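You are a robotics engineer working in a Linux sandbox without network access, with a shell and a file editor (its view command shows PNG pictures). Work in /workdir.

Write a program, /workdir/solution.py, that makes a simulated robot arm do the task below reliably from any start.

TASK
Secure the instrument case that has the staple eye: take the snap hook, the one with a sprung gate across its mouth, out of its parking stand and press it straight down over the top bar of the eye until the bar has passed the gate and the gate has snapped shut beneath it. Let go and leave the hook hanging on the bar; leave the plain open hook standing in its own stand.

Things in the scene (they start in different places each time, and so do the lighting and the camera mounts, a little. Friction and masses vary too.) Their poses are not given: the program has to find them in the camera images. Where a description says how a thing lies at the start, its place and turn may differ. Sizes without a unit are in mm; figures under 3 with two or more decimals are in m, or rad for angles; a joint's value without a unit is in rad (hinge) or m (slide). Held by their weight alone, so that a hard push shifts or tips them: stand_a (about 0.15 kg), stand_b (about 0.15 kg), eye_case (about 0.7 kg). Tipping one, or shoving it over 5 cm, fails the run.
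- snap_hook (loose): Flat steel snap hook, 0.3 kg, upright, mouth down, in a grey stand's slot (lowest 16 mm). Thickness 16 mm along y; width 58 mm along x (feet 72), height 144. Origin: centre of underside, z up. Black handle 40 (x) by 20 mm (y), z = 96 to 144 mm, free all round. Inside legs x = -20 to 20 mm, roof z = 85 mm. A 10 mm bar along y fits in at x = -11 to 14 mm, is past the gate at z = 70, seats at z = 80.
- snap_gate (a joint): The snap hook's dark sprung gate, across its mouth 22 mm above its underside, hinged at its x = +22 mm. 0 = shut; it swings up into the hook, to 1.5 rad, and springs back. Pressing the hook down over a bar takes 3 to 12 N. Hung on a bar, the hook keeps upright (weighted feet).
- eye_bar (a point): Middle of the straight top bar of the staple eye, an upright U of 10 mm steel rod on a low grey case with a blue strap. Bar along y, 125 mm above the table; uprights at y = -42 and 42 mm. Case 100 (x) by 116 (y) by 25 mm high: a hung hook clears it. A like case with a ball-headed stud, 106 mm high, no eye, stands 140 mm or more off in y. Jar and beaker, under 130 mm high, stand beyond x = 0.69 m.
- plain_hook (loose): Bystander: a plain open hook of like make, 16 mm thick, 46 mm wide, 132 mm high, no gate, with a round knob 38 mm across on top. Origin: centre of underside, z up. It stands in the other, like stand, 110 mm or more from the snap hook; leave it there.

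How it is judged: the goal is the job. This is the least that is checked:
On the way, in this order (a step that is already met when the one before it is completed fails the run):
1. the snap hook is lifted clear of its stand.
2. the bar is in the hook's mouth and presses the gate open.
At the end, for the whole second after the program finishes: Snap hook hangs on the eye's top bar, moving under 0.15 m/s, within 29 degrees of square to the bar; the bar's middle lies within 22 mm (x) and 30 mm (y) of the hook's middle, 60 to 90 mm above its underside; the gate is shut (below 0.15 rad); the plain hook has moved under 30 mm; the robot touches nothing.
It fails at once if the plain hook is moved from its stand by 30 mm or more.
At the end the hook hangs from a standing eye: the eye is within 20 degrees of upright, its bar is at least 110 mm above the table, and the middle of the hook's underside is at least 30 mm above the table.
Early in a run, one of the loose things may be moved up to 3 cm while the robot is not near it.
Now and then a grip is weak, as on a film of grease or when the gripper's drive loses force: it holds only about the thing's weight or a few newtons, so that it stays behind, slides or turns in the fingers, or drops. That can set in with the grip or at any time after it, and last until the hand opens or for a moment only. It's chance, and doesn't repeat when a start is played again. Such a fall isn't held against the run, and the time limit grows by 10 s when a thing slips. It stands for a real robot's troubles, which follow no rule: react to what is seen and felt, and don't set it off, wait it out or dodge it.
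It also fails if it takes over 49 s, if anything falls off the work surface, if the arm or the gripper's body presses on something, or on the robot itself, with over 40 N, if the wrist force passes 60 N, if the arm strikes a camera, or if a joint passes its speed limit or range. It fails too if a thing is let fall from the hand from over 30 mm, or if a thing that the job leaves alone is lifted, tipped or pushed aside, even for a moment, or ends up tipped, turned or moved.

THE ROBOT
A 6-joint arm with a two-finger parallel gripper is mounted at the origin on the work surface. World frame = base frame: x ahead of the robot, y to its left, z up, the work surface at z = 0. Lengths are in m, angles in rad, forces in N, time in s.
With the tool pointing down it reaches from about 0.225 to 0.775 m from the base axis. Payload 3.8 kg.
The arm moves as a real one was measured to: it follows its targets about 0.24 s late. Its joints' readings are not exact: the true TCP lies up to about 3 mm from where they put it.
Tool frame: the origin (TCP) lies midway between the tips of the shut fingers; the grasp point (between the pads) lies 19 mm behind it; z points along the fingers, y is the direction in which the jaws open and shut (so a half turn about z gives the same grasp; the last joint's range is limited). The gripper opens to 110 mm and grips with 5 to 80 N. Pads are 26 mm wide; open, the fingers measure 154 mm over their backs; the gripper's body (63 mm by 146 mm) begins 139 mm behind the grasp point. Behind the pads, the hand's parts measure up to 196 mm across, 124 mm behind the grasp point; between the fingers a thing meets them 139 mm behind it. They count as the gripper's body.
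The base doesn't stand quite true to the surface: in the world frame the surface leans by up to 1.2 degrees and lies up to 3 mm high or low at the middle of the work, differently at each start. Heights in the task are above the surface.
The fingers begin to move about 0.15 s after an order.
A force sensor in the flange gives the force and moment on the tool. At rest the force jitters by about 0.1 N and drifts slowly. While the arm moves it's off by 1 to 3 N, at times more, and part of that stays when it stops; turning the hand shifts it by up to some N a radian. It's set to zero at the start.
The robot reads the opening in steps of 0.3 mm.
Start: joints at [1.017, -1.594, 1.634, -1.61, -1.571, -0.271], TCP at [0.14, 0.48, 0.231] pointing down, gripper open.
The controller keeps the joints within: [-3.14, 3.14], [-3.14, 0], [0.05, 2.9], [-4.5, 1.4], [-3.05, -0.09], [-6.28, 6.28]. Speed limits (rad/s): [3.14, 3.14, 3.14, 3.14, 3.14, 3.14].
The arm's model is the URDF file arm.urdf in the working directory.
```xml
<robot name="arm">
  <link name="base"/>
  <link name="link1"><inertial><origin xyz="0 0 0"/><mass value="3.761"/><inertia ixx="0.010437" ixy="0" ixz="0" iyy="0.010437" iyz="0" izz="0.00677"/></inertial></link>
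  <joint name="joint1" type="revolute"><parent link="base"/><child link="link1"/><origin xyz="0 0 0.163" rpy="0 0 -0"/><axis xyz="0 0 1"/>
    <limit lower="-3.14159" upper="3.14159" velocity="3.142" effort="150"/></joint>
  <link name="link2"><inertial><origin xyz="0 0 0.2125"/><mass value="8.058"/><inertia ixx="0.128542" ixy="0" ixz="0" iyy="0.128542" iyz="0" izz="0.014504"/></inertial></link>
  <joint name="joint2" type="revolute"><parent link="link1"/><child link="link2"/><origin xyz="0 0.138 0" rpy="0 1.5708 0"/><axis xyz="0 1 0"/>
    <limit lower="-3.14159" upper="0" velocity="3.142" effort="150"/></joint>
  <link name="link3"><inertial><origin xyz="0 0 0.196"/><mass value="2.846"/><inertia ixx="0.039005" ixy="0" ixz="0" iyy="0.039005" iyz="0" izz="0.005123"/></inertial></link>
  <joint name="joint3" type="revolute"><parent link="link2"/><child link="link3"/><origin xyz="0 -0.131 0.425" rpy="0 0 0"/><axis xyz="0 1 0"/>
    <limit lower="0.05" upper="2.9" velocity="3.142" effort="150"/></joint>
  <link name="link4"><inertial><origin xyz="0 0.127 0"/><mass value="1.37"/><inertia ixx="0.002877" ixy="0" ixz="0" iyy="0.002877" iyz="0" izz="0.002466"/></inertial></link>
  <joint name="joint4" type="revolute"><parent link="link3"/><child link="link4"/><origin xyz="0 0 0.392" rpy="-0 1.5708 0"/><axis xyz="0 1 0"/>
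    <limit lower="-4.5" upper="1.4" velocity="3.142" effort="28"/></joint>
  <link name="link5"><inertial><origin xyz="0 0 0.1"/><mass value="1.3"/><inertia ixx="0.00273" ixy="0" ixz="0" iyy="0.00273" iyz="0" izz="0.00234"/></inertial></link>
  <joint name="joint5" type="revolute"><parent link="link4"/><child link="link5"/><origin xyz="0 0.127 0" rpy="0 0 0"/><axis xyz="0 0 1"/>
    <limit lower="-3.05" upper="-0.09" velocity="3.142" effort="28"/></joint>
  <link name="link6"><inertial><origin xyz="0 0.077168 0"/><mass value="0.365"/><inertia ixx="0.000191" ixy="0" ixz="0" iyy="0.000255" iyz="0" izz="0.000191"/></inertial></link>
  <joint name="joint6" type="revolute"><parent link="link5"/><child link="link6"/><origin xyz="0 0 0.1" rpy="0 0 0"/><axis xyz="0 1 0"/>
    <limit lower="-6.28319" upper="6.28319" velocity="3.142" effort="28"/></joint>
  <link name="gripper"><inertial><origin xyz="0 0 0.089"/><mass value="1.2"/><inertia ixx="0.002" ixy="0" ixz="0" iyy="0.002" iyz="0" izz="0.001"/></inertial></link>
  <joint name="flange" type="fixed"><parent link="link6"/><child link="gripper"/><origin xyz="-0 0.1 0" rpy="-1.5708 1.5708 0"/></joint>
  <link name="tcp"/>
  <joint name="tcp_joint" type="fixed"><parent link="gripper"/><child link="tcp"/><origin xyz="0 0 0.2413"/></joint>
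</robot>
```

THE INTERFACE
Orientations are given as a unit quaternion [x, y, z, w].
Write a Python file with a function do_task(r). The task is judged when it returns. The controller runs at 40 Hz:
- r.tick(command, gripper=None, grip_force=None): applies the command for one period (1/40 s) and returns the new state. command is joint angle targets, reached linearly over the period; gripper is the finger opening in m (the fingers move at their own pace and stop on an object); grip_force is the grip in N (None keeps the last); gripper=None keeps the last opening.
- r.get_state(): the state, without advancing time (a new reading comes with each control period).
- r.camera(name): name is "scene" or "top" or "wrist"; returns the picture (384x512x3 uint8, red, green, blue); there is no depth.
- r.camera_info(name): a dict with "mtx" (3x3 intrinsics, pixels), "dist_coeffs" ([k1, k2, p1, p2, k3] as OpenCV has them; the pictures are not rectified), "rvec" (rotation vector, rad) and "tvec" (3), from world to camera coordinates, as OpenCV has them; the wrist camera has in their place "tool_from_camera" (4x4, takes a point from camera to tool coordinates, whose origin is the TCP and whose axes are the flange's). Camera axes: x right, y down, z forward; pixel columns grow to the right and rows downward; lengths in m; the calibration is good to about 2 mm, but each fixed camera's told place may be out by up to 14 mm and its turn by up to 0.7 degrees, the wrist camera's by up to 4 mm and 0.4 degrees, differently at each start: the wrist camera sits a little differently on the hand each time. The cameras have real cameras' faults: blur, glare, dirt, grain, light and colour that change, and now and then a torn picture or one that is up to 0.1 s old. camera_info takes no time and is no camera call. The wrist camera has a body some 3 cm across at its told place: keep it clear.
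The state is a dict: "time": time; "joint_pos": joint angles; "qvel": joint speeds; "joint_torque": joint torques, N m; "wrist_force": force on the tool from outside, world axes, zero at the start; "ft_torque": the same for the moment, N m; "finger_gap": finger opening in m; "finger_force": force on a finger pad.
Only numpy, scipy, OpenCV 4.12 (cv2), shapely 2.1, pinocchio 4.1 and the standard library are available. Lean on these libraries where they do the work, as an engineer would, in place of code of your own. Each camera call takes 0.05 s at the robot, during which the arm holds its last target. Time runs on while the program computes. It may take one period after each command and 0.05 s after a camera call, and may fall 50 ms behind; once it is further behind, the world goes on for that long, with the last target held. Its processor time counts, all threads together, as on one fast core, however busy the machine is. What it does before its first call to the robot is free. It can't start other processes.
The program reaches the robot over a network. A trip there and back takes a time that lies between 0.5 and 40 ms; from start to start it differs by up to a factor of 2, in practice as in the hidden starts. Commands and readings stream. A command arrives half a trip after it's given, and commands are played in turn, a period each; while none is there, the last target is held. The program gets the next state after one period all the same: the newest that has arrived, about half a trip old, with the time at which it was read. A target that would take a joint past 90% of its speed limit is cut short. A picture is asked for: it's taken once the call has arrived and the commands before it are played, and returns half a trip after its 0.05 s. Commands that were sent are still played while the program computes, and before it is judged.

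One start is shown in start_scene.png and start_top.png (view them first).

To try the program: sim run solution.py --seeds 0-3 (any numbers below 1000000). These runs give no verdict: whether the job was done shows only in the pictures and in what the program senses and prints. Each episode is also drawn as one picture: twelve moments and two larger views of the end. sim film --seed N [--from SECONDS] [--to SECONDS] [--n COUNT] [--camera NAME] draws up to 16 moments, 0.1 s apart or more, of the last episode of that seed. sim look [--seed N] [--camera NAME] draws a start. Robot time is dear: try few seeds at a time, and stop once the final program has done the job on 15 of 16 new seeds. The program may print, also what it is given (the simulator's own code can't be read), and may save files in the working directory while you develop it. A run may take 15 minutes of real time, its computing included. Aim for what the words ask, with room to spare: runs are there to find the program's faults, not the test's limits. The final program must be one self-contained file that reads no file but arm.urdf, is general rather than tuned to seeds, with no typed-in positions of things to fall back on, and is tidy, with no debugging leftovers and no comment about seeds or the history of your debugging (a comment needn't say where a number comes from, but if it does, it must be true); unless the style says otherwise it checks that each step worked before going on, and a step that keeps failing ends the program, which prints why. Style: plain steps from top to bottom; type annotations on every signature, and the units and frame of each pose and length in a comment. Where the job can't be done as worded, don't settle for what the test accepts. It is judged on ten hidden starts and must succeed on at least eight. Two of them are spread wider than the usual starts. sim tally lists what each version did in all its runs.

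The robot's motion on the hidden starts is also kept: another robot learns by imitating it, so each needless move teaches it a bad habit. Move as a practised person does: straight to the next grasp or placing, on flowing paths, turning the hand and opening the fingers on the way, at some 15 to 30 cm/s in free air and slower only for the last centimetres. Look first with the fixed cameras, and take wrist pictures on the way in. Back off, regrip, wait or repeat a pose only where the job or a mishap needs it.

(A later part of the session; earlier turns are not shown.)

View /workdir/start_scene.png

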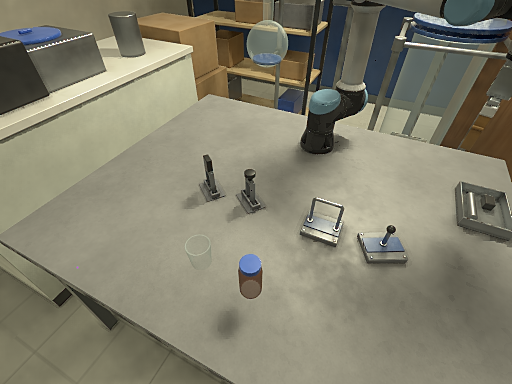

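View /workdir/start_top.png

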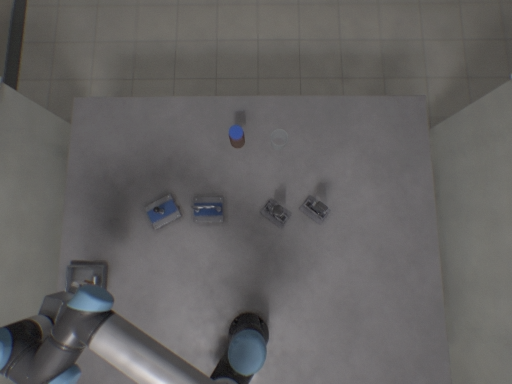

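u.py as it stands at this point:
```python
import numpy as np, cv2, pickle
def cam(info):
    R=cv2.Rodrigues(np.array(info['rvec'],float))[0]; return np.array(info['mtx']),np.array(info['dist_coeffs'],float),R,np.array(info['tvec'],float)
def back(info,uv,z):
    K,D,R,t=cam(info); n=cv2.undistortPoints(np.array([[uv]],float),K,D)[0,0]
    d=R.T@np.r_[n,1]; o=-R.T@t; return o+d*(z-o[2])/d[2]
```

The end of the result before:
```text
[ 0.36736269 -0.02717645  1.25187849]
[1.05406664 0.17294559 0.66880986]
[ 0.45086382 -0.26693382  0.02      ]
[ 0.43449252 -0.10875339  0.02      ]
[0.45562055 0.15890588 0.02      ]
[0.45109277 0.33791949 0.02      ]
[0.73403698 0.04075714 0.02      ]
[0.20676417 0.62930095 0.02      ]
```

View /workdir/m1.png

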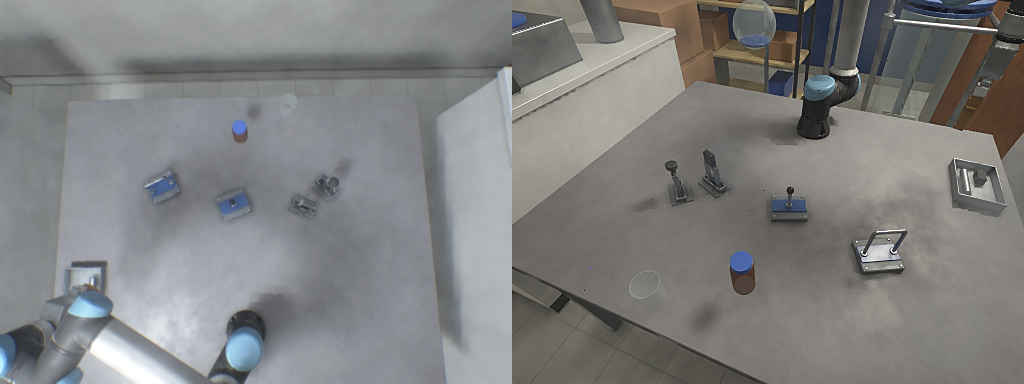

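```bash
cd /workdir; cat > explore.py <<'E'
import numpy as np, cv2, pickle, pinocchio as pin
from scipy.spatial.transform import Rotation as Ro
from u import back
M=pin.buildModelFromUrdf('arm.urdf'); D=M.createData(); F=M.getFrameId('tcp')
def fk(q):
    pin.framesForwardKinematics(M,D,q); return D.oMf[F].homogeneous.copy()
def ik(T,q):
    q=q.copy()
    for i in range(50):
        e=pin.log6(pin.SE3(fk(q)).actInv(pin.SE3(T))).vector
        if np.linalg.norm(e)<1e-6:break
        J=pin.computeFrameJacobian(M,D,q,F); q+=np.clip(np.linalg.solve(J,e),-.3,.3)
    return q
def do_task(r):
    top=r.camera_info('top'); out={'top':r.camera('top'),'scene':r.camera('scene'),'top_info':top,'scene_info':r.camera_info('scene'),'wrist_info':r.camera_info('wrist'),'views':[]}
    q=r.get_state()['joint_pos'].copy(); print(fk(q).round(3))
    log=[]
    def go(p,yaw,tilt,T=1.3,g=None):
        nonlocal q
        R=Ro.from_euler('z',yaw,degrees=True).as_matrix()@np.diag([1,-1,-1.])@Ro.from_euler('y',tilt,degrees=True).as_matrix()
        X=np.eye(4);X[:3,:3]=R;X[:3,3]=p
        q1=ik(X,q); n=int(max(T,np.abs(q1-q).max()*1.1)*40)
        for i in range(1,n+1):
            s=i/n; s=s**3*(10-15*s+6*s*s); c=q+(q1-q)*s; st=r.tick(c,g); log.append((st['time'],c,st['joint_pos'],st['wrist_force']))
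        q=q1
        for i in range(22): st=r.tick(q); log.append((st['time'],q,st['joint_pos'],st['wrist_force']))
        out['views'].append((r.camera('wrist'),fk(r.get_state()['joint_pos']),st['finger_gap']))
    h=back(top,(304,207),.02); pl=back(top,(328,186),.02); e=back(top,(162,187),.025); sd=back(top,(234,205),.025)
    print(h,pl,e,sd)
    z=np.array([1,1,0])
    out['views'].append((r.camera('wrist'),fk(q),.11))
    go(e*z+[0,0,.18],0,0); go(e*z+[0,0,.18],90,0,g=.07); go(e*z+[0.04,0,.17],20,25)
    go(sd*z+[0,0,.18],20,0,g=.04)
    go(h*z+[0,0,.18],-20,0,g=.11); go(h*z+[0.05,0,.17],-15,35); go(h*z+[0,0,.18],70,0); go(h*z+[0,0.03,.17],70,35);go(h*z+[0,0,.18],160,0);go(h*z+[-0.03,0,.17],165,30)
    go(pl*z+[0,0,.18],130,0);go(pl*z+[0,0,.17],40,0,g=0);go(pl*z+[0.05,0.03,.17],-30,35,g=.11)
    out['log']=log
    pickle.dump(out,open('data/ex1.pkl','wb'))
E
sim run explore.py --seeds 1; python -c "
from u import *
d=pickle.load(open('data/ex1.pkl','rb'))
a=[v[0][...,::-1] for v in d['views']]; a+=[a[0]*0]*(15-len(a))
cv2.imwrite('m1.png',np.vstack([np.hstack(a[i:i+3]) for i in range(0,15,3)]))
"
```

View /workdir/m1.png

```text
seed 1: stopped at 0.00 s: the program stopped with an error, or used up its computing time (0.0 s)
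  peaks (forces smoothed over 0.04 s; joint_speed as a share of its limit): {'wrist_N': 0.0, 'joint_speed': 0.0}
  printed:
    Traceback (most recent call last):
      File "/workdir/explore.py", line 3, in <module>
        from u import back
    ModuleNotFoundError: No module named 'u'
1 run
Traceback (most recent call last):
  File "<string>", line 3, in <module>
    d=pickle.load(open('data/ex1.pkl','rb'))
                  ~~~~^^^^^^^^^^^^^^^^^^^^^
FileNotFoundError: [Errno 2] No such file or directory: 'data/ex1.pkl'
```

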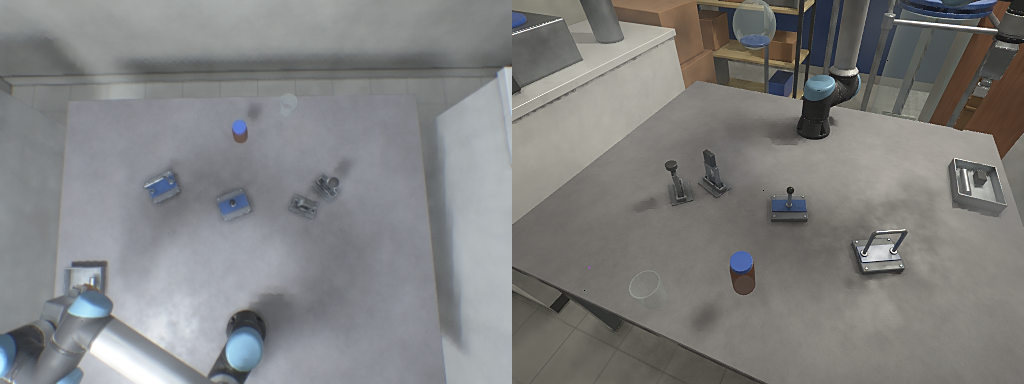

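```bash
cd /workdir; (cat u.py; grep -v 'from u import' explore.py) > ex2.py; sim run ex2.py --seeds 1; python -c "
from u import *
d=pickle.load(open('data/ex1.pkl','rb'))
a=[v[0][...,::-1] for v in d['views']]; a+=[a[0]*0]*(15-len(a))
cv2.imwrite('m1.png',np.vstack([np.hstack(a[i:i+3]) for i in range(0,15,3)]))
"
```

View /workdir/m1.png

```text
seed 1: ran (28.83 s)
  peaks (forces smoothed over 0.04 s; joint_speed as a share of its limit): {'wrist_N': 1.28, 'joint_speed': 0.53}
  printed:
    [[-0.279 -0.96  -0.     0.14 ]
     [-0.96   0.279 -0.     0.48 ]
     [ 0.     0.    -1.     0.231]
     [ 0.     0.     0.     1.   ]]
    [ 0.45582137 -0.2197596   0.02      ] [ 0.53750094 -0.31876152  0.02      ] [0.54661243 0.34210818 0.025     ] [0.46901013 0.05563455 0.025     ]
seed 1 drawn, picture: /workdir/pics/film_4_1.png
1 run
```

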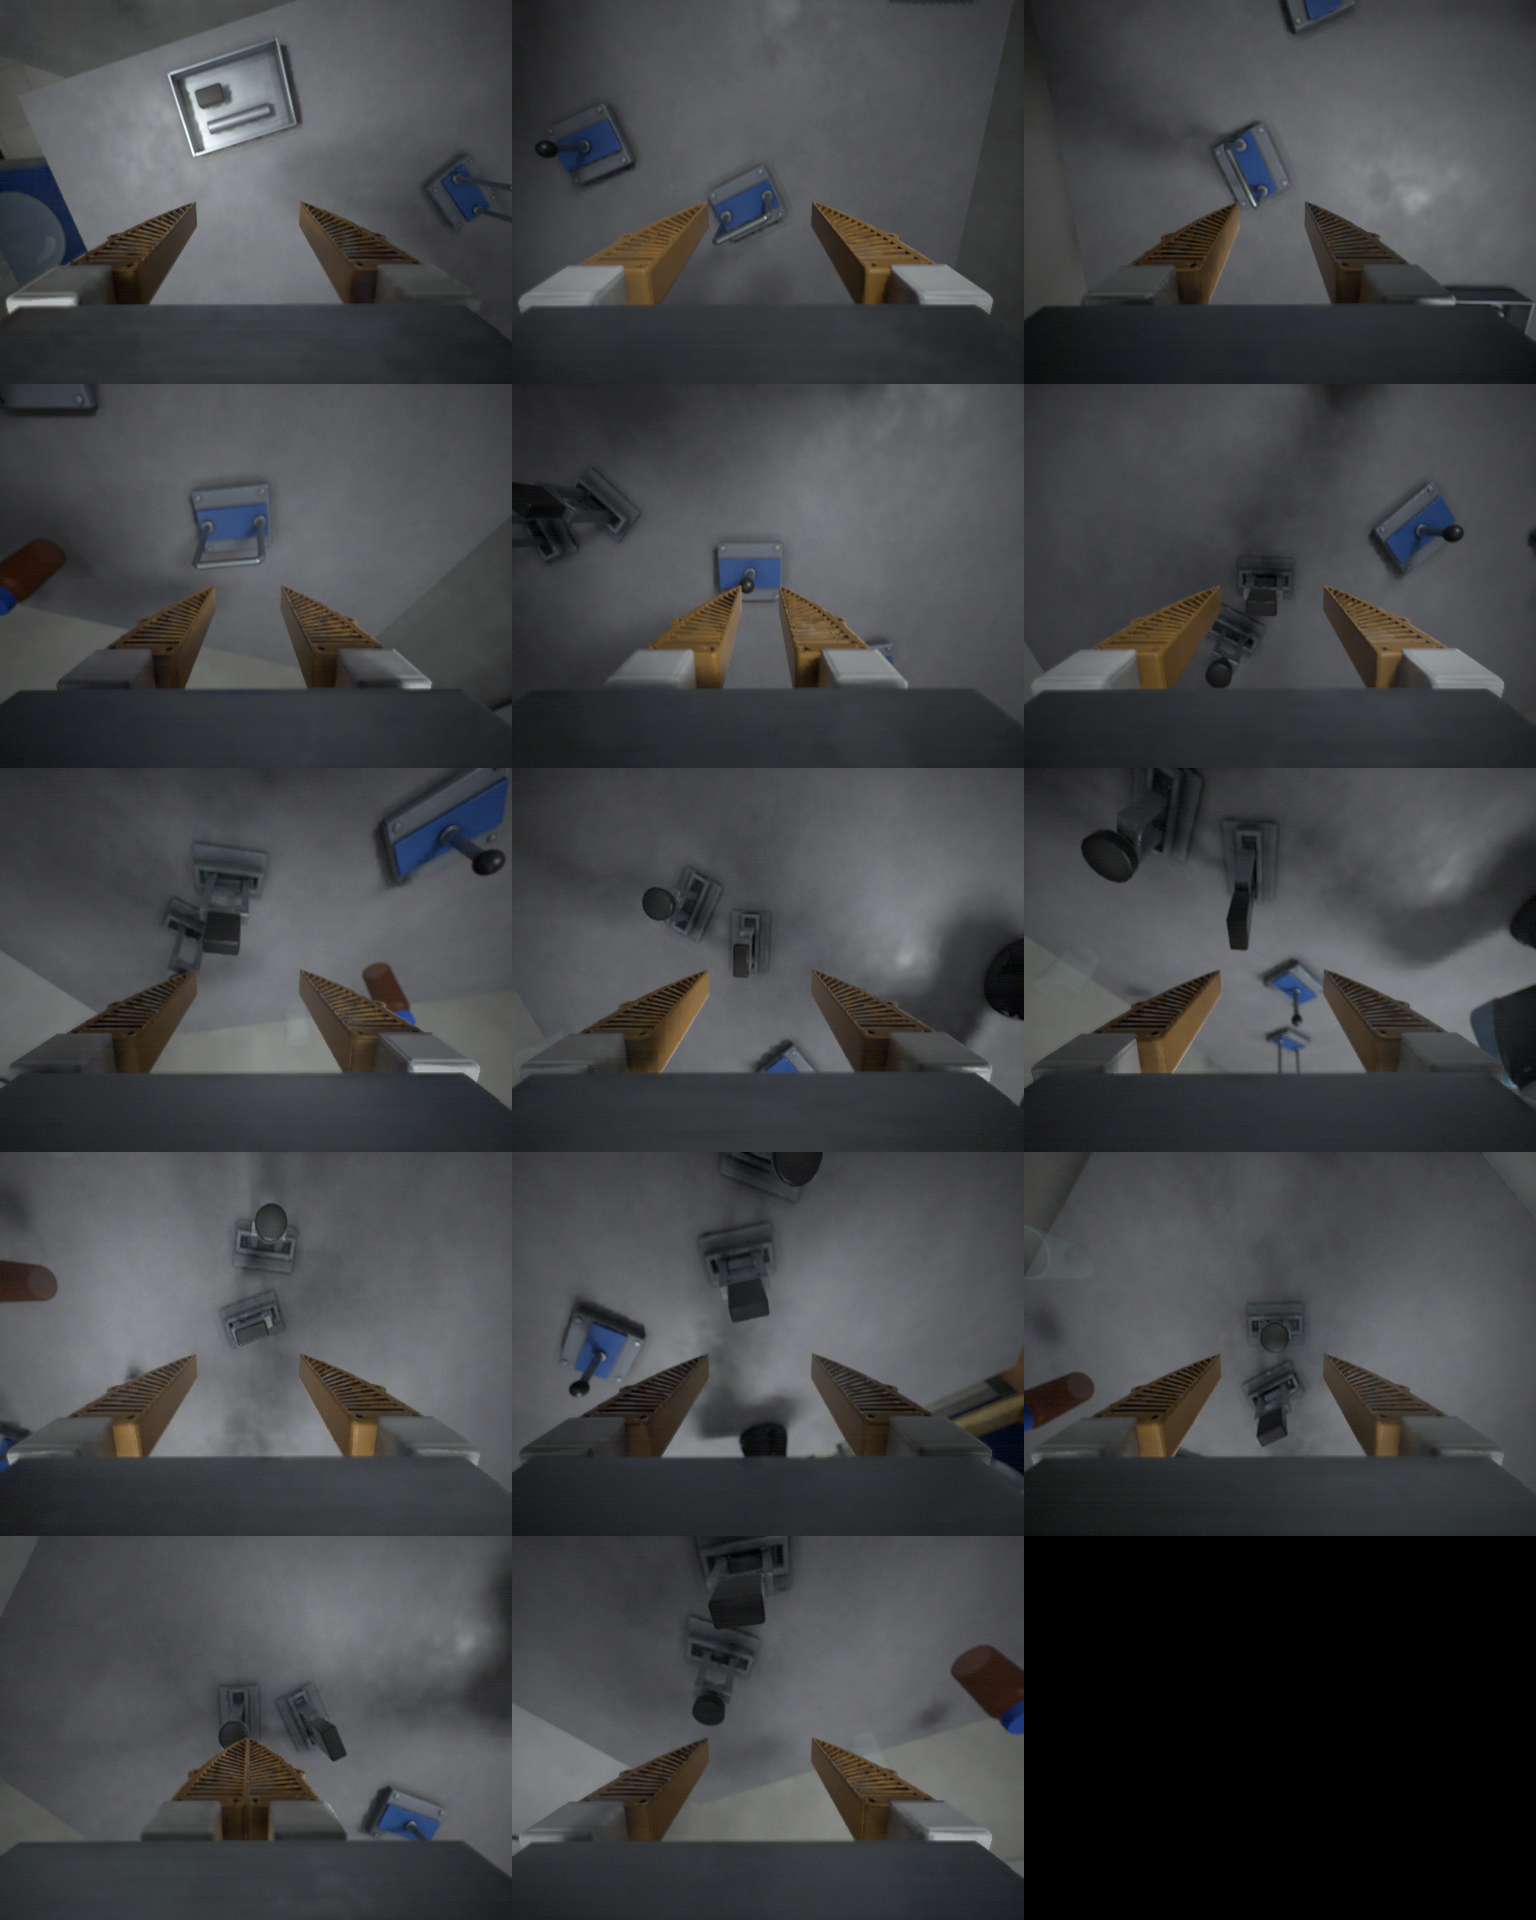

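```bash
cd /workdir; python -c "
from u import *
d=pickle.load(open('data/ex1.pkl','rb'))
L=[(1,233,205),(3,232,140),(4,238,190),(5,240,200),(6,225,130),(7,238,172),(8,225,115),(9,255,165),(10,228,120),(11,252,172),(13,208,130),(12,315,185)]
a=[]
for i,u,v in L:
    c=d['views'][i][0][v-65:v+65,u-55:u+55,::-1].astype(np.float32); c=(c/np.percentile(c,99.5))**0.7*255
    a.append(cv2.resize(np.clip(c,0,255).astype(np.uint8),None,fx=4,fy=4,interpolation=cv2.INTER_CUBIC))
cv2.imwrite('m1.png',np.vstack([np.hstack(a[i:i+4]) for i in range(0,12,4)]))
lg=d['log']
for l in lg[:80:3]: print(round(l[0],3),round(l[1][0],4),round(l[2][0],4),l[3].round(2))
"
```

View /workdir/m1.png

View /workdir/pics/film_4_1.png

```text
0.183 1.0167 1.0167 [0.08 0.09 0.06]
0.258 1.0164 1.0167 [-0.22  0.16 -0.1 ]
0.333 1.0151 1.0166 [ 0.12 -0.14 -0.16]
0.408 1.0123 1.0163 [-0.25  0.28  0.19]
0.483 1.0076 1.0154 [0.27 0.64 0.1 ]
0.558 1.0004 1.0135 [-0.07  0.32  0.41]
0.633 0.9906 1.01 [-0.22  0.91 -0.25]
0.708 0.9781 1.0047 [-1.08  0.33 -1.08]
0.783 0.9627 0.9971 [-0.46  1.16 -0.22]
0.858 0.9444 0.9871 [-1.23  0.83 -0.49]
0.933 0.9234 0.9745 [-1.05  1.06 -0.5 ]
1.008 0.8998 0.9591 [-0.6   0.13  0.13]
1.083 0.8737 0.941 [0.03 1.27 0.76]
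1.158 0.8455 0.9203 [-0.19  1.02 -0.44]
1.233 0.8154 0.897 [ 0.36  2.52 -0.43]
1.308 0.7838 0.8714 [0.78 3.2  1.1 ]
1.383 0.751 0.8437 [2.33 3.59 0.72]
1.458 0.7173 0.8142 [ 1.5   4.51 -0.68]
1.533 0.6833 0.7832 [1.44 4.97 0.43]
1.608 0.6493 0.751 [ 1.28  6.13 -1.01]
1.683 0.6156 0.718 [ 1.45  4.82 -0.21]
1.758 0.5828 0.6846 [1.3  5.09 0.13]
1.833 0.5512 0.6513 [2.01 5.98 1.11]
1.908 0.5211 0.6182 [2.71 6.76 1.25]
1.983 0.4928 0.586 [1.99 6.53 0.61]
2.058 0.4668 0.5549 [ 1.08  7.23 -0.44]
2.133 0.4432 0.5253 [ 0.76  9.21 -0.4 ]
```

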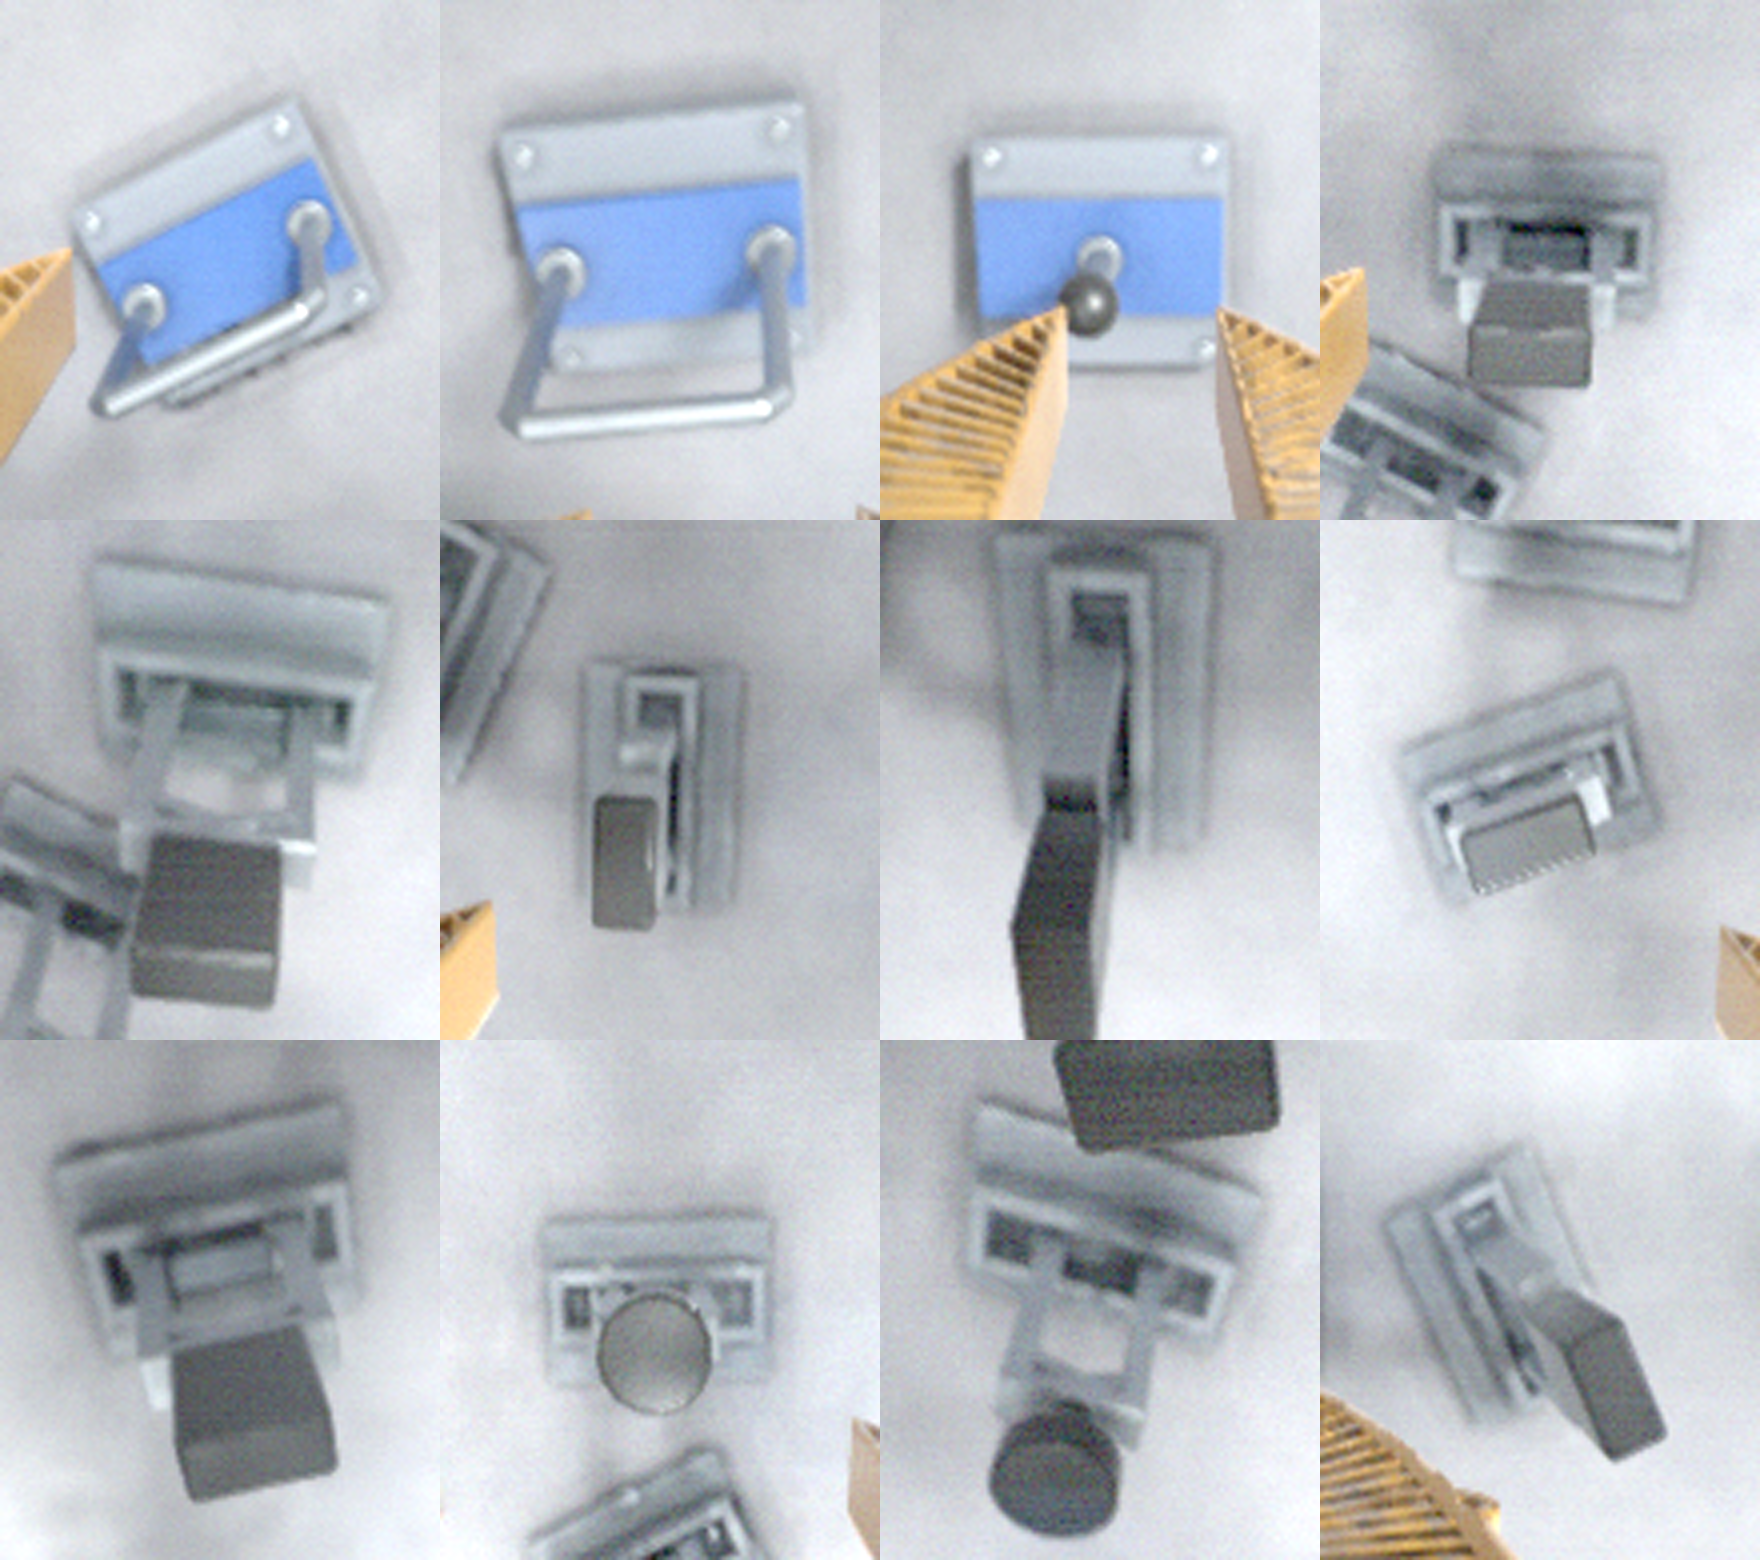

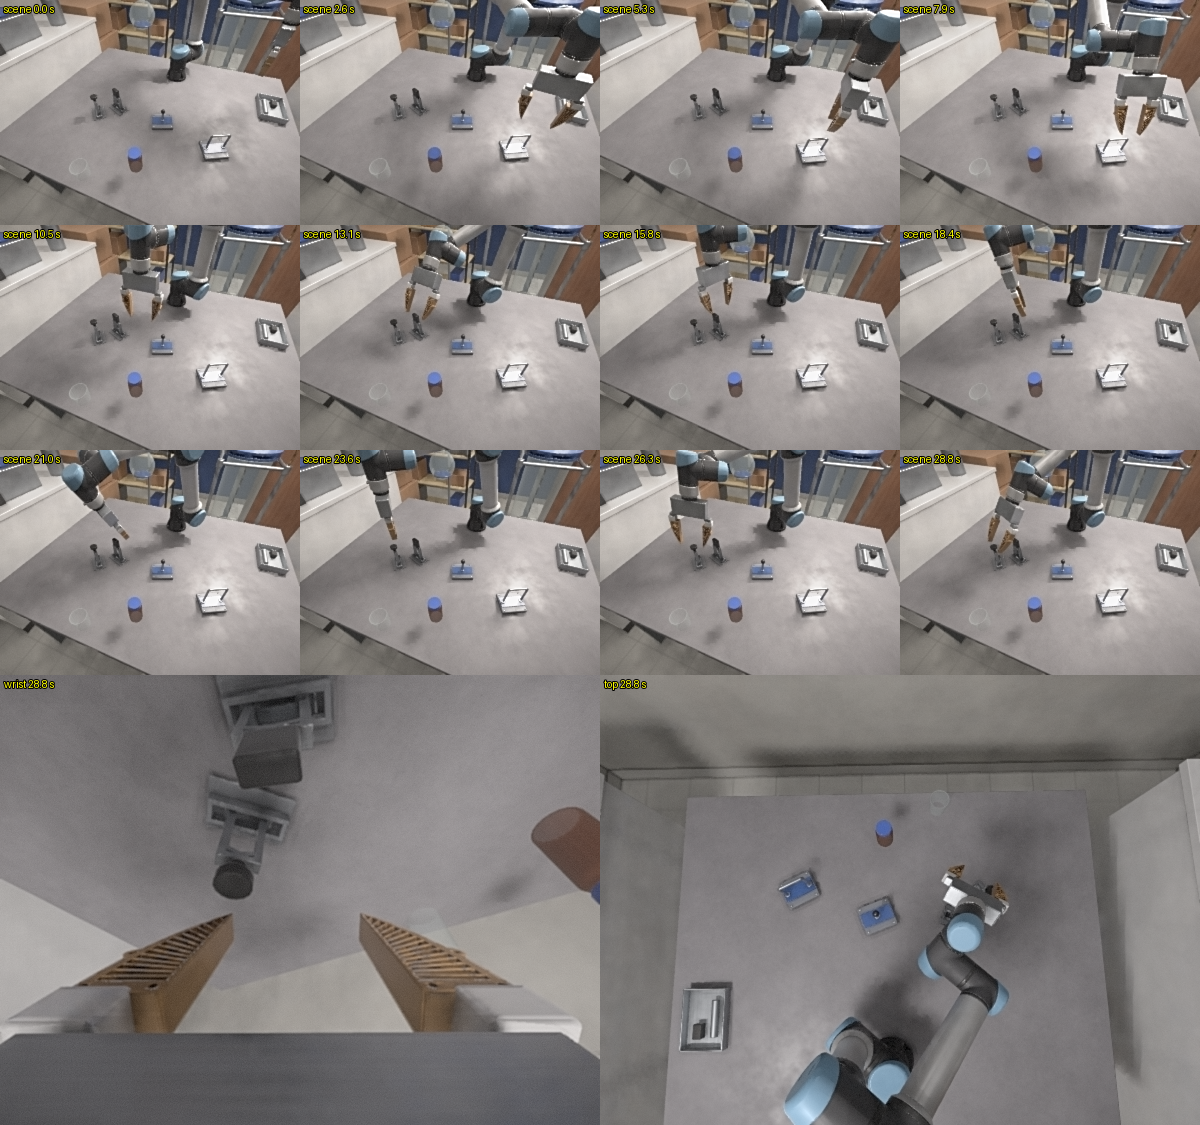

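```bash
cd /workdir; cat > geo.py <<'E'
import numpy as np, cv2, pickle
from scipy.optimize import minimize
from u import *
def seg(a,b,r=0,step=4):
    a=np.array(a,float);b=np.array(b,float);L=np.linalg.norm(b-a);n=max(1,int(round(L/step)))
    s=(np.arange(n)+.5)/n
    o=np.c_[a+s[:,None]*(b-a),np.tile((b-a)/L,(n,1)),np.full(n,r)]
    if r: o=np.r_[o,o*[1,1,1,1,1,1,-1]]
    return o
def loop(P,**k): return np.vstack([seg(P[i],P[(i+1)%len(P)],**k) for i in range(len(P))])
def rect(a,b,z): return loop([(-a,-b,z),(a,-b,z),(a,b,z),(-a,b,z)])
def posts(a,b,z0,z1): return np.vstack([seg((i*a,j*b,z0),(i*a,j*b,z1)) for i in(-1,1) for j in(-1,1)])
def ring(r,z,c=(0,0)):
    t=np.linspace(0,2*np.pi,max(8,int(r*1.5)),endpoint=False); return np.c_[c[0]+r*np.cos(t),c[1]+r*np.sin(t),0*t+z,-np.sin(t),np.cos(t),0*t,0*t]
d=pickle.load(open('data/ex1.pkl','rb'))
K=np.array(d['wrist_info']['mtx']);TC=np.array(d['wrist_info']['tool_from_camera'])
def ray(i,u,v):
    T=d['views'][i][1]@TC; x=T[:3,:3]@np.linalg.solve(K,[u,v,1]); return T[:3,3],x/np.linalg.norm(x)
L=[(1,233,205),(3,232,140),(4,238,190),(5,240,200),(6,225,130),(7,238,172),(8,225,115),(9,255,165),(10,228,120),(11,252,172),(13,208,130),(12,315,185)]
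def px(X,Y):
    i,u,v=L[(Y//520)*4+X//440]; return i,u-55+(X%440+.5)/4-.5,v-65+(Y%520+.5)/4-.5
def tri(*pts):
    A=np.zeros((3,3));b=np.zeros(3);rs=[ray(*px(*p)) for p in pts]
    for o,x in rs: P=np.eye(3)-np.outer(x,x);A+=P;b+=P@o
    p=np.linalg.solve(A,b); return (p*1000).round(1),[round(1000*np.linalg.norm(np.cross(p-o,x)),1) for o,x in rs]
def onz(p,z):
    o,x=ray(*px(*p)); return (1000*(o+x*(z/1000-o[2])/x[2])).round(1)
if __name__=='__main__':
    print('handle top ctr',tri((1530,357),(203,980),(625,864),(1527,843),(258,1466),(1620,1387)))
    print('plate c',tri((1435,148),(92,557),(745,665),(1215,535)))
    print('plate c',tri((1663,157),(389,598),(738,908),(1205,840)))
    print('plate c',tri((582,660),(993,533),(1622,672),(340,1099)))
    print('wall c',tri((1440,207),(102,657),(697,677),(1150,570)))
    print('wall c',tri((622,677),(1050,570),(1628,725),(345,1183)))
    print('wall c',tri((1655,215),(377,685)))
    print('knob',tri((655,1353),(1055,1490)))
    print('screw',tri((92,221),(523,156)),tri((281,126),(779,128)))
    print('collar',tri((143,304),(561,271)),tri((309,222),(771,248)))
    print('bar ends',tri((108,408),(525,430)),tri((303,317),(770,408)))
    for p in [(518,210),(800,180),(808,305),(501,132),(800,100)]: print(onz(p,25))
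    for p in [(975,199),(1223,199),(1219,313),(973,137),(1229,137)]: print(onz(p,25))
    lg=d['log']; t=np.array([l[0] for l in lg]);c=np.array([l[1] for l in lg]);q=np.array([l[2] for l in lg])
    from scipy.signal import lfilter
    tt=np.arange(t[0],t[-1],.005)
    for j in (0,1,5):
        cc=np.interp(tt,t,c[:,j]);best=[]
        for dl in np.arange(0,.26,.01):
            for tau in np.arange(.01,.26,.01):
                a=np.exp(-.005/tau);y=lfilter([1-a],[1,-a],cc-cc[0])+cc[0]
                best.append((np.std(np.interp(t-dl,tt,y)-q[:,j]),dl,tau))
        print(j,min(best))
E
python geo.py
```

```text
handle top ctr (array([ 473.8, -240.5,  152.1]), [np.float64(1.7), np.float64(2.0), np.float64(1.0), np.float64(2.1), np.float64(3.3), np.float64(2.9)])
plate c (array([ 418.8, -275.7,    9.8]), [np.float64(1.6), np.float64(0.7), np.float64(1.3), np.float64(0.8)])
plate c (array([ 456.7, -180.4,   11.7]), [np.float64(0.3), np.float64(2.1), np.float64(2.8), np.float64(1.0)])
plate c (array([ 484. , -299.8,   13. ]), [np.float64(2.4), np.float64(1.0), np.float64(2.7), np.float64(2.7)])
wall c (array([ 440. , -279. ,   29.4]), [np.float64(1.1), np.float64(0.7), np.float64(1.5), np.float64(1.2)])
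wall c (array([ 467.6, -288. ,   29.2]), [np.float64(2.7), np.float64(2.1), np.float64(2.7), np.float64(2.1)])
wall c (array([ 477.1, -191.9,   22.8]), [np.float64(0.4), np.float64(0.4)])
knob (array([ 547.1, -333.8,  134.6]), [np.float64(1.4), np.float64(1.4)])
screw (array([567.5, 253.6,  26.8]), [np.float64(0.3), np.float64(0.3)]) (array([527.9, 338.4,  23.2]), [np.float64(0.1), np.float64(0.1)])
collar (array([601.5, 276.4,  33.2]), [np.float64(0.0), np.float64(0.0)]) (array([567.5, 350.8,  27.7]), [np.float64(0.0), np.float64(0.0)])
bar ends (array([603.7, 280.9, 127.3]), [np.float64(0.6), np.float64(0.6)]) (array([573. , 347.9, 125.7]), [np.float64(1.4), np.float64(1.4)])
[588.3 255.3  25. ]
[541.3 352.2  25. ]
[585.2 374.   25. ]
[563.1 244.1  25. ]
[516.3 341.8  25. ]
[482.8 -21.1  25. ]
[445.5  81.5  25. ]
[491.4  97.2  25. ]
[458.9 -29.5  25. ]
[420.9  74.8  25. ]
0 (np.float64(0.0020595373797054274), np.float64(0.09), np.float64(0.15000000000000002))
1 (np.float64(0.005568866325094245), np.float64(0.11), np.float64(0.15000000000000002))
5 (np.float64(0.10763454087613267), np.float64(0.01), np.float64(0.22))
```

```bash
cd /workdir; cat > fitgeo.py <<'E'
from geo import *
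from scipy.spatial.transform import Rotation as Ro
from scipy.ndimage import map_coordinates as mc
def field(im):
    g=np.log(cv2.GaussianBlur(im.astype(np.float32),(0,0),.7)+12)
    gx=cv2.Sobel(g,-1,1,0)/8;gy=cv2.Sobel(g,-1,0,1)/8
    c=(gx*gx-gy*gy).mean(2);s=(2*gx*gy).mean(2);m=np.sqrt(np.hypot(c,s))+1e-6
    w=m/(m+.06)/m**2; return c*w,s*w
Fs=[field(v[0]) for v in d['views']]
def box(a,b,z0,z1,cx=0): return [[cx-a,-b,z0],[cx+a,b,z1]]
P=dict(pa=51,pb=33,ph=8,wa=46,wb=15,wh=24,ia=40,ib=10,sh=96,kr=19,kz=124,psh=90,pl=14,sa=24,sb=55,ca=50,cb=58,bend=36,col=9)
def stand(p): return [rect(p['pa'],p['pb'],p['ph']),rect(p['wa'],p['wb'],p['wh']),rect(p['ia'],p['ib'],p['wh'])],[box(p['pa'],p['pb'],0,p['ph']),box(p['wa'],p['wb'],0,p['wh'])]
def snap(p):
    e,b=stand(p);z=8
    e+=[rect(20,10,z+144),posts(20,10,z+96,z+144),rect(20,10,z+96),rect(29,8,z+p['sh']),posts(29,8,z+18,z+90),posts(20,8,z+18,z+85)]
    b+=[box(20,10,z+96,z+144),box(29,8,z+85,z+p['sh']),box(4.5,8,z,z+85,24.5),box(4.5,8,z,z+85,-24.5)]
    return e,b
def plain(p):
    e,b=stand(p);z=8
    e+=[ring(p['kr'],z+132),ring(p['kr'],z+p['kz']),rect(23,8,z+p['psh']),posts(23,8,z+18,z+80),posts(p['pl'],8,z+18,z+70)]
    b+=[box(15,15,z+p['kz'],z+132),box(23,8,z+p['psh']-10,z+p['psh']),box(4.5,8,z,z+85,18.5),box(4.5,8,z,z+85,-18.5)]
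    return e,b
def eye(p):
    e=[rect(p['ca'],p['cb'],25),rect(p['sa'],p['sb'],26),seg((0,-p['bend'],125),(0,p['bend'],125),5)]
    for s in(-1,1): e+=[seg((0,42*s,30),(0,42*s,118),5),ring(p['col'],29,(0,42*s))]
    return e,[box(50,58,0,25)]
def proj(model,pose,i,cc):
    e,b=model;e=np.vstack(e);b=np.array(b,float)
    T=d['views'][i][1]@TC;C=np.eye(4);C[:3,:3]=Ro.from_rotvec(cc[3:]/300).as_matrix();C[:3,3]=cc[:3]/1000;T=T@C
    O=np.eye(4);O[:3,:3]=Ro.from_euler('z',pose[3],degrees=True).as_matrix();O[:3,3]=pose[:3]/1000
    X=np.linalg.inv(T)@O;o=np.linalg.inv(X)[:3,3]*1000
    n=np.cross(e[:,3:6],o-e[:,:3]);n/=np.linalg.norm(n,axis=1)[:,None]
    p=e[:,:3]+n*e[:,6:];v=o-p
    t0=(b[:,0]+.5-p[:,None])/v[:,None];t1=(b[:,1]-.5-p[:,None])/v[:,None]
    lo=np.minimum(t0,t1).max(2);hi=np.maximum(t0,t1).min(2);vis=~((hi>lo)&(hi>0)).any(1)
    f=lambda p:(lambda x:x[:,:2]/x[:,2:])((p/1000@X[:3,:3].T+X[:3,3])@K.T)
    u=f(p);t=f(p+e[:,3:6])-u;return u[vis],t[vis]
def sc(model,pose,i,cc):
    u,t=proj(model,pose,i,cc);a=2*np.arctan2(t[:,1],t[:,0]);w=np.hypot(*t.T)
    c,s=[mc(f,u.T[::-1],order=1) for f in Fs[i]]
    return -(w*(c*np.cos(a)+s*np.sin(a))).sum()/w.sum()
objs=[(snap,[5,6,7,8,9,10,12]),(plain,[7,9,11,12,13]),(eye,[1,2,3])]
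x=np.r_[472,-240,0,68.5, 547,-334,0,40, 586,313,0,25, np.zeros(6)]
def tot(x,p): return sum(sc(m,x[4*k:4*k+4],i,x[12:]) for k,(f,vs) in enumerate(objs) for m in [f(p)] for i in vs)-.002*(x[12:]**2).sum()
for it in range(4):
    for j in range(len(x)):
        ds=np.array([0,-.5,.5,-1,1,-2,2,-3.5,3.5]);x[j]+=ds[np.argmax([tot(x+np.eye(len(x))[j]*q,P) for q in ds])]
    if it>0:
      for k in P:
        ds=[0,-.5,.5,-1,1,-2,2,-4,4];P[k]+=ds[np.argmax([tot(x,{**P,k:P[k]+q}) for q in ds])]
    print(tot(x,P),x,P)
a=[]
for i,u,v in L:
    c=d['views'][i][0][v-65:v+65,u-55:u+55,::-1].astype(np.float32); c=(c/np.percentile(c,99.5))**0.7*255
    c=cv2.resize(np.clip(c,0,255).astype(np.uint8),None,fx=4,fy=4,interpolation=cv2.INTER_CUBIC)
    for k,(f,vs) in enumerate(objs):
      if i in vs:
        for p in proj(f(P),x[4*k:4*k+4],i,x[12:])[0]: cv2.circle(c,tuple(((p-[u-55,v-65]+.5)*4).astype(int).tolist()),1,(0,0,255),-1)
    a.append(c)
cv2.imwrite('m1.png',np.vstack([np.hstack(a[i:i+4]) for i in range(0,12,4)]))
E
python fitgeo.py
```

View /workdir/m1.png

```text
4.299224832016645 [ 4.730e+02 -2.420e+02 -2.000e+00  6.750e+01  5.475e+02 -3.320e+02
 -1.000e+00  4.350e+01  5.865e+02  3.135e+02 -5.000e-01  2.600e+01
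  5.000e-01 -5.000e-01  0.000e+00  0.000e+00  0.000e+00 -1.000e+00] {'pa': 51, 'pb': 33, 'ph': 8, 'wa': 46, 'wb': 15, 'wh': 24, 'ia': 40, 'ib': 10, 'sh': 96, 'kr': 19, 'kz': 124, 'psh': 90, 'pl': 14, 'sa': 24, 'sb': 55, 'ca': 50, 'cb': 58, 'bend': 36, 'col': 9}
4.974178985665833 [ 4.725e+02 -2.420e+02 -2.500e+00  6.750e+01  5.475e+02 -3.325e+02
 -2.000e+00  4.350e+01  5.865e+02  3.140e+02 -1.500e+00  2.650e+01
  1.000e+00 -1.000e+00 -2.000e+00  5.000e-01  5.000e-01 -2.000e+00] {'pa': 53, 'pb': 37, 'ph': 12, 'wa': 47, 'wb': 11, 'wh': 23.5, 'ia': 42, 'ib': 9.5, 'sh': 100, 'kr': 18.5, 'kz': 128, 'psh': 94, 'pl': 16, 'sa': 25, 'sb': 55, 'ca': 51, 'cb': 59, 'bend': 32, 'col': 11}
5.692653199628208 [ 4.725e+02 -2.400e+02 -3.000e+00  6.750e+01  5.475e+02 -3.335e+02
 -3.000e+00  4.250e+01  5.865e+02  3.145e+02 -3.500e+00  2.650e+01
  1.500e+00 -1.000e+00 -2.500e+00  5.000e-01  5.000e-01 -1.000e+00] {'pa': 55, 'pb': 39, 'ph': 13, 'wa': 43, 'wb': 10, 'wh': 24.0, 'ia': 42.5, 'ib': 9.5, 'sh': 99.5, 'kr': 19.0, 'kz': 129, 'psh': 94.5, 'pl': 15, 'sa': 25.5, 'sb': 55.5, 'ca': 51.5, 'cb': 59.5, 'bend': 32, 'col': 10.5}
5.944744634732737 [ 4.720e+02 -2.400e+02 -3.000e+00  6.750e+01  5.465e+02 -3.340e+02
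 -5.000e+00  4.200e+01  5.865e+02  3.150e+02 -4.000e+00  2.600e+01
  2.000e+00 -1.500e+00 -2.500e+00  5.000e-01  5.000e-01 -1.000e+00] {'pa': 55, 'pb': 39, 'ph': 12, 'wa': 43, 'wb': 10, 'wh': 24.0, 'ia': 42.5, 'ib': 10.0, 'sh': 99.5, 'kr': 18.5, 'kz': 130, 'psh': 98.5, 'pl': 15, 'sa': 25.0, 'sb': 55.5, 'ca': 51.5, 'cb': 60.0, 'bend': 32, 'col': 10.5}
```

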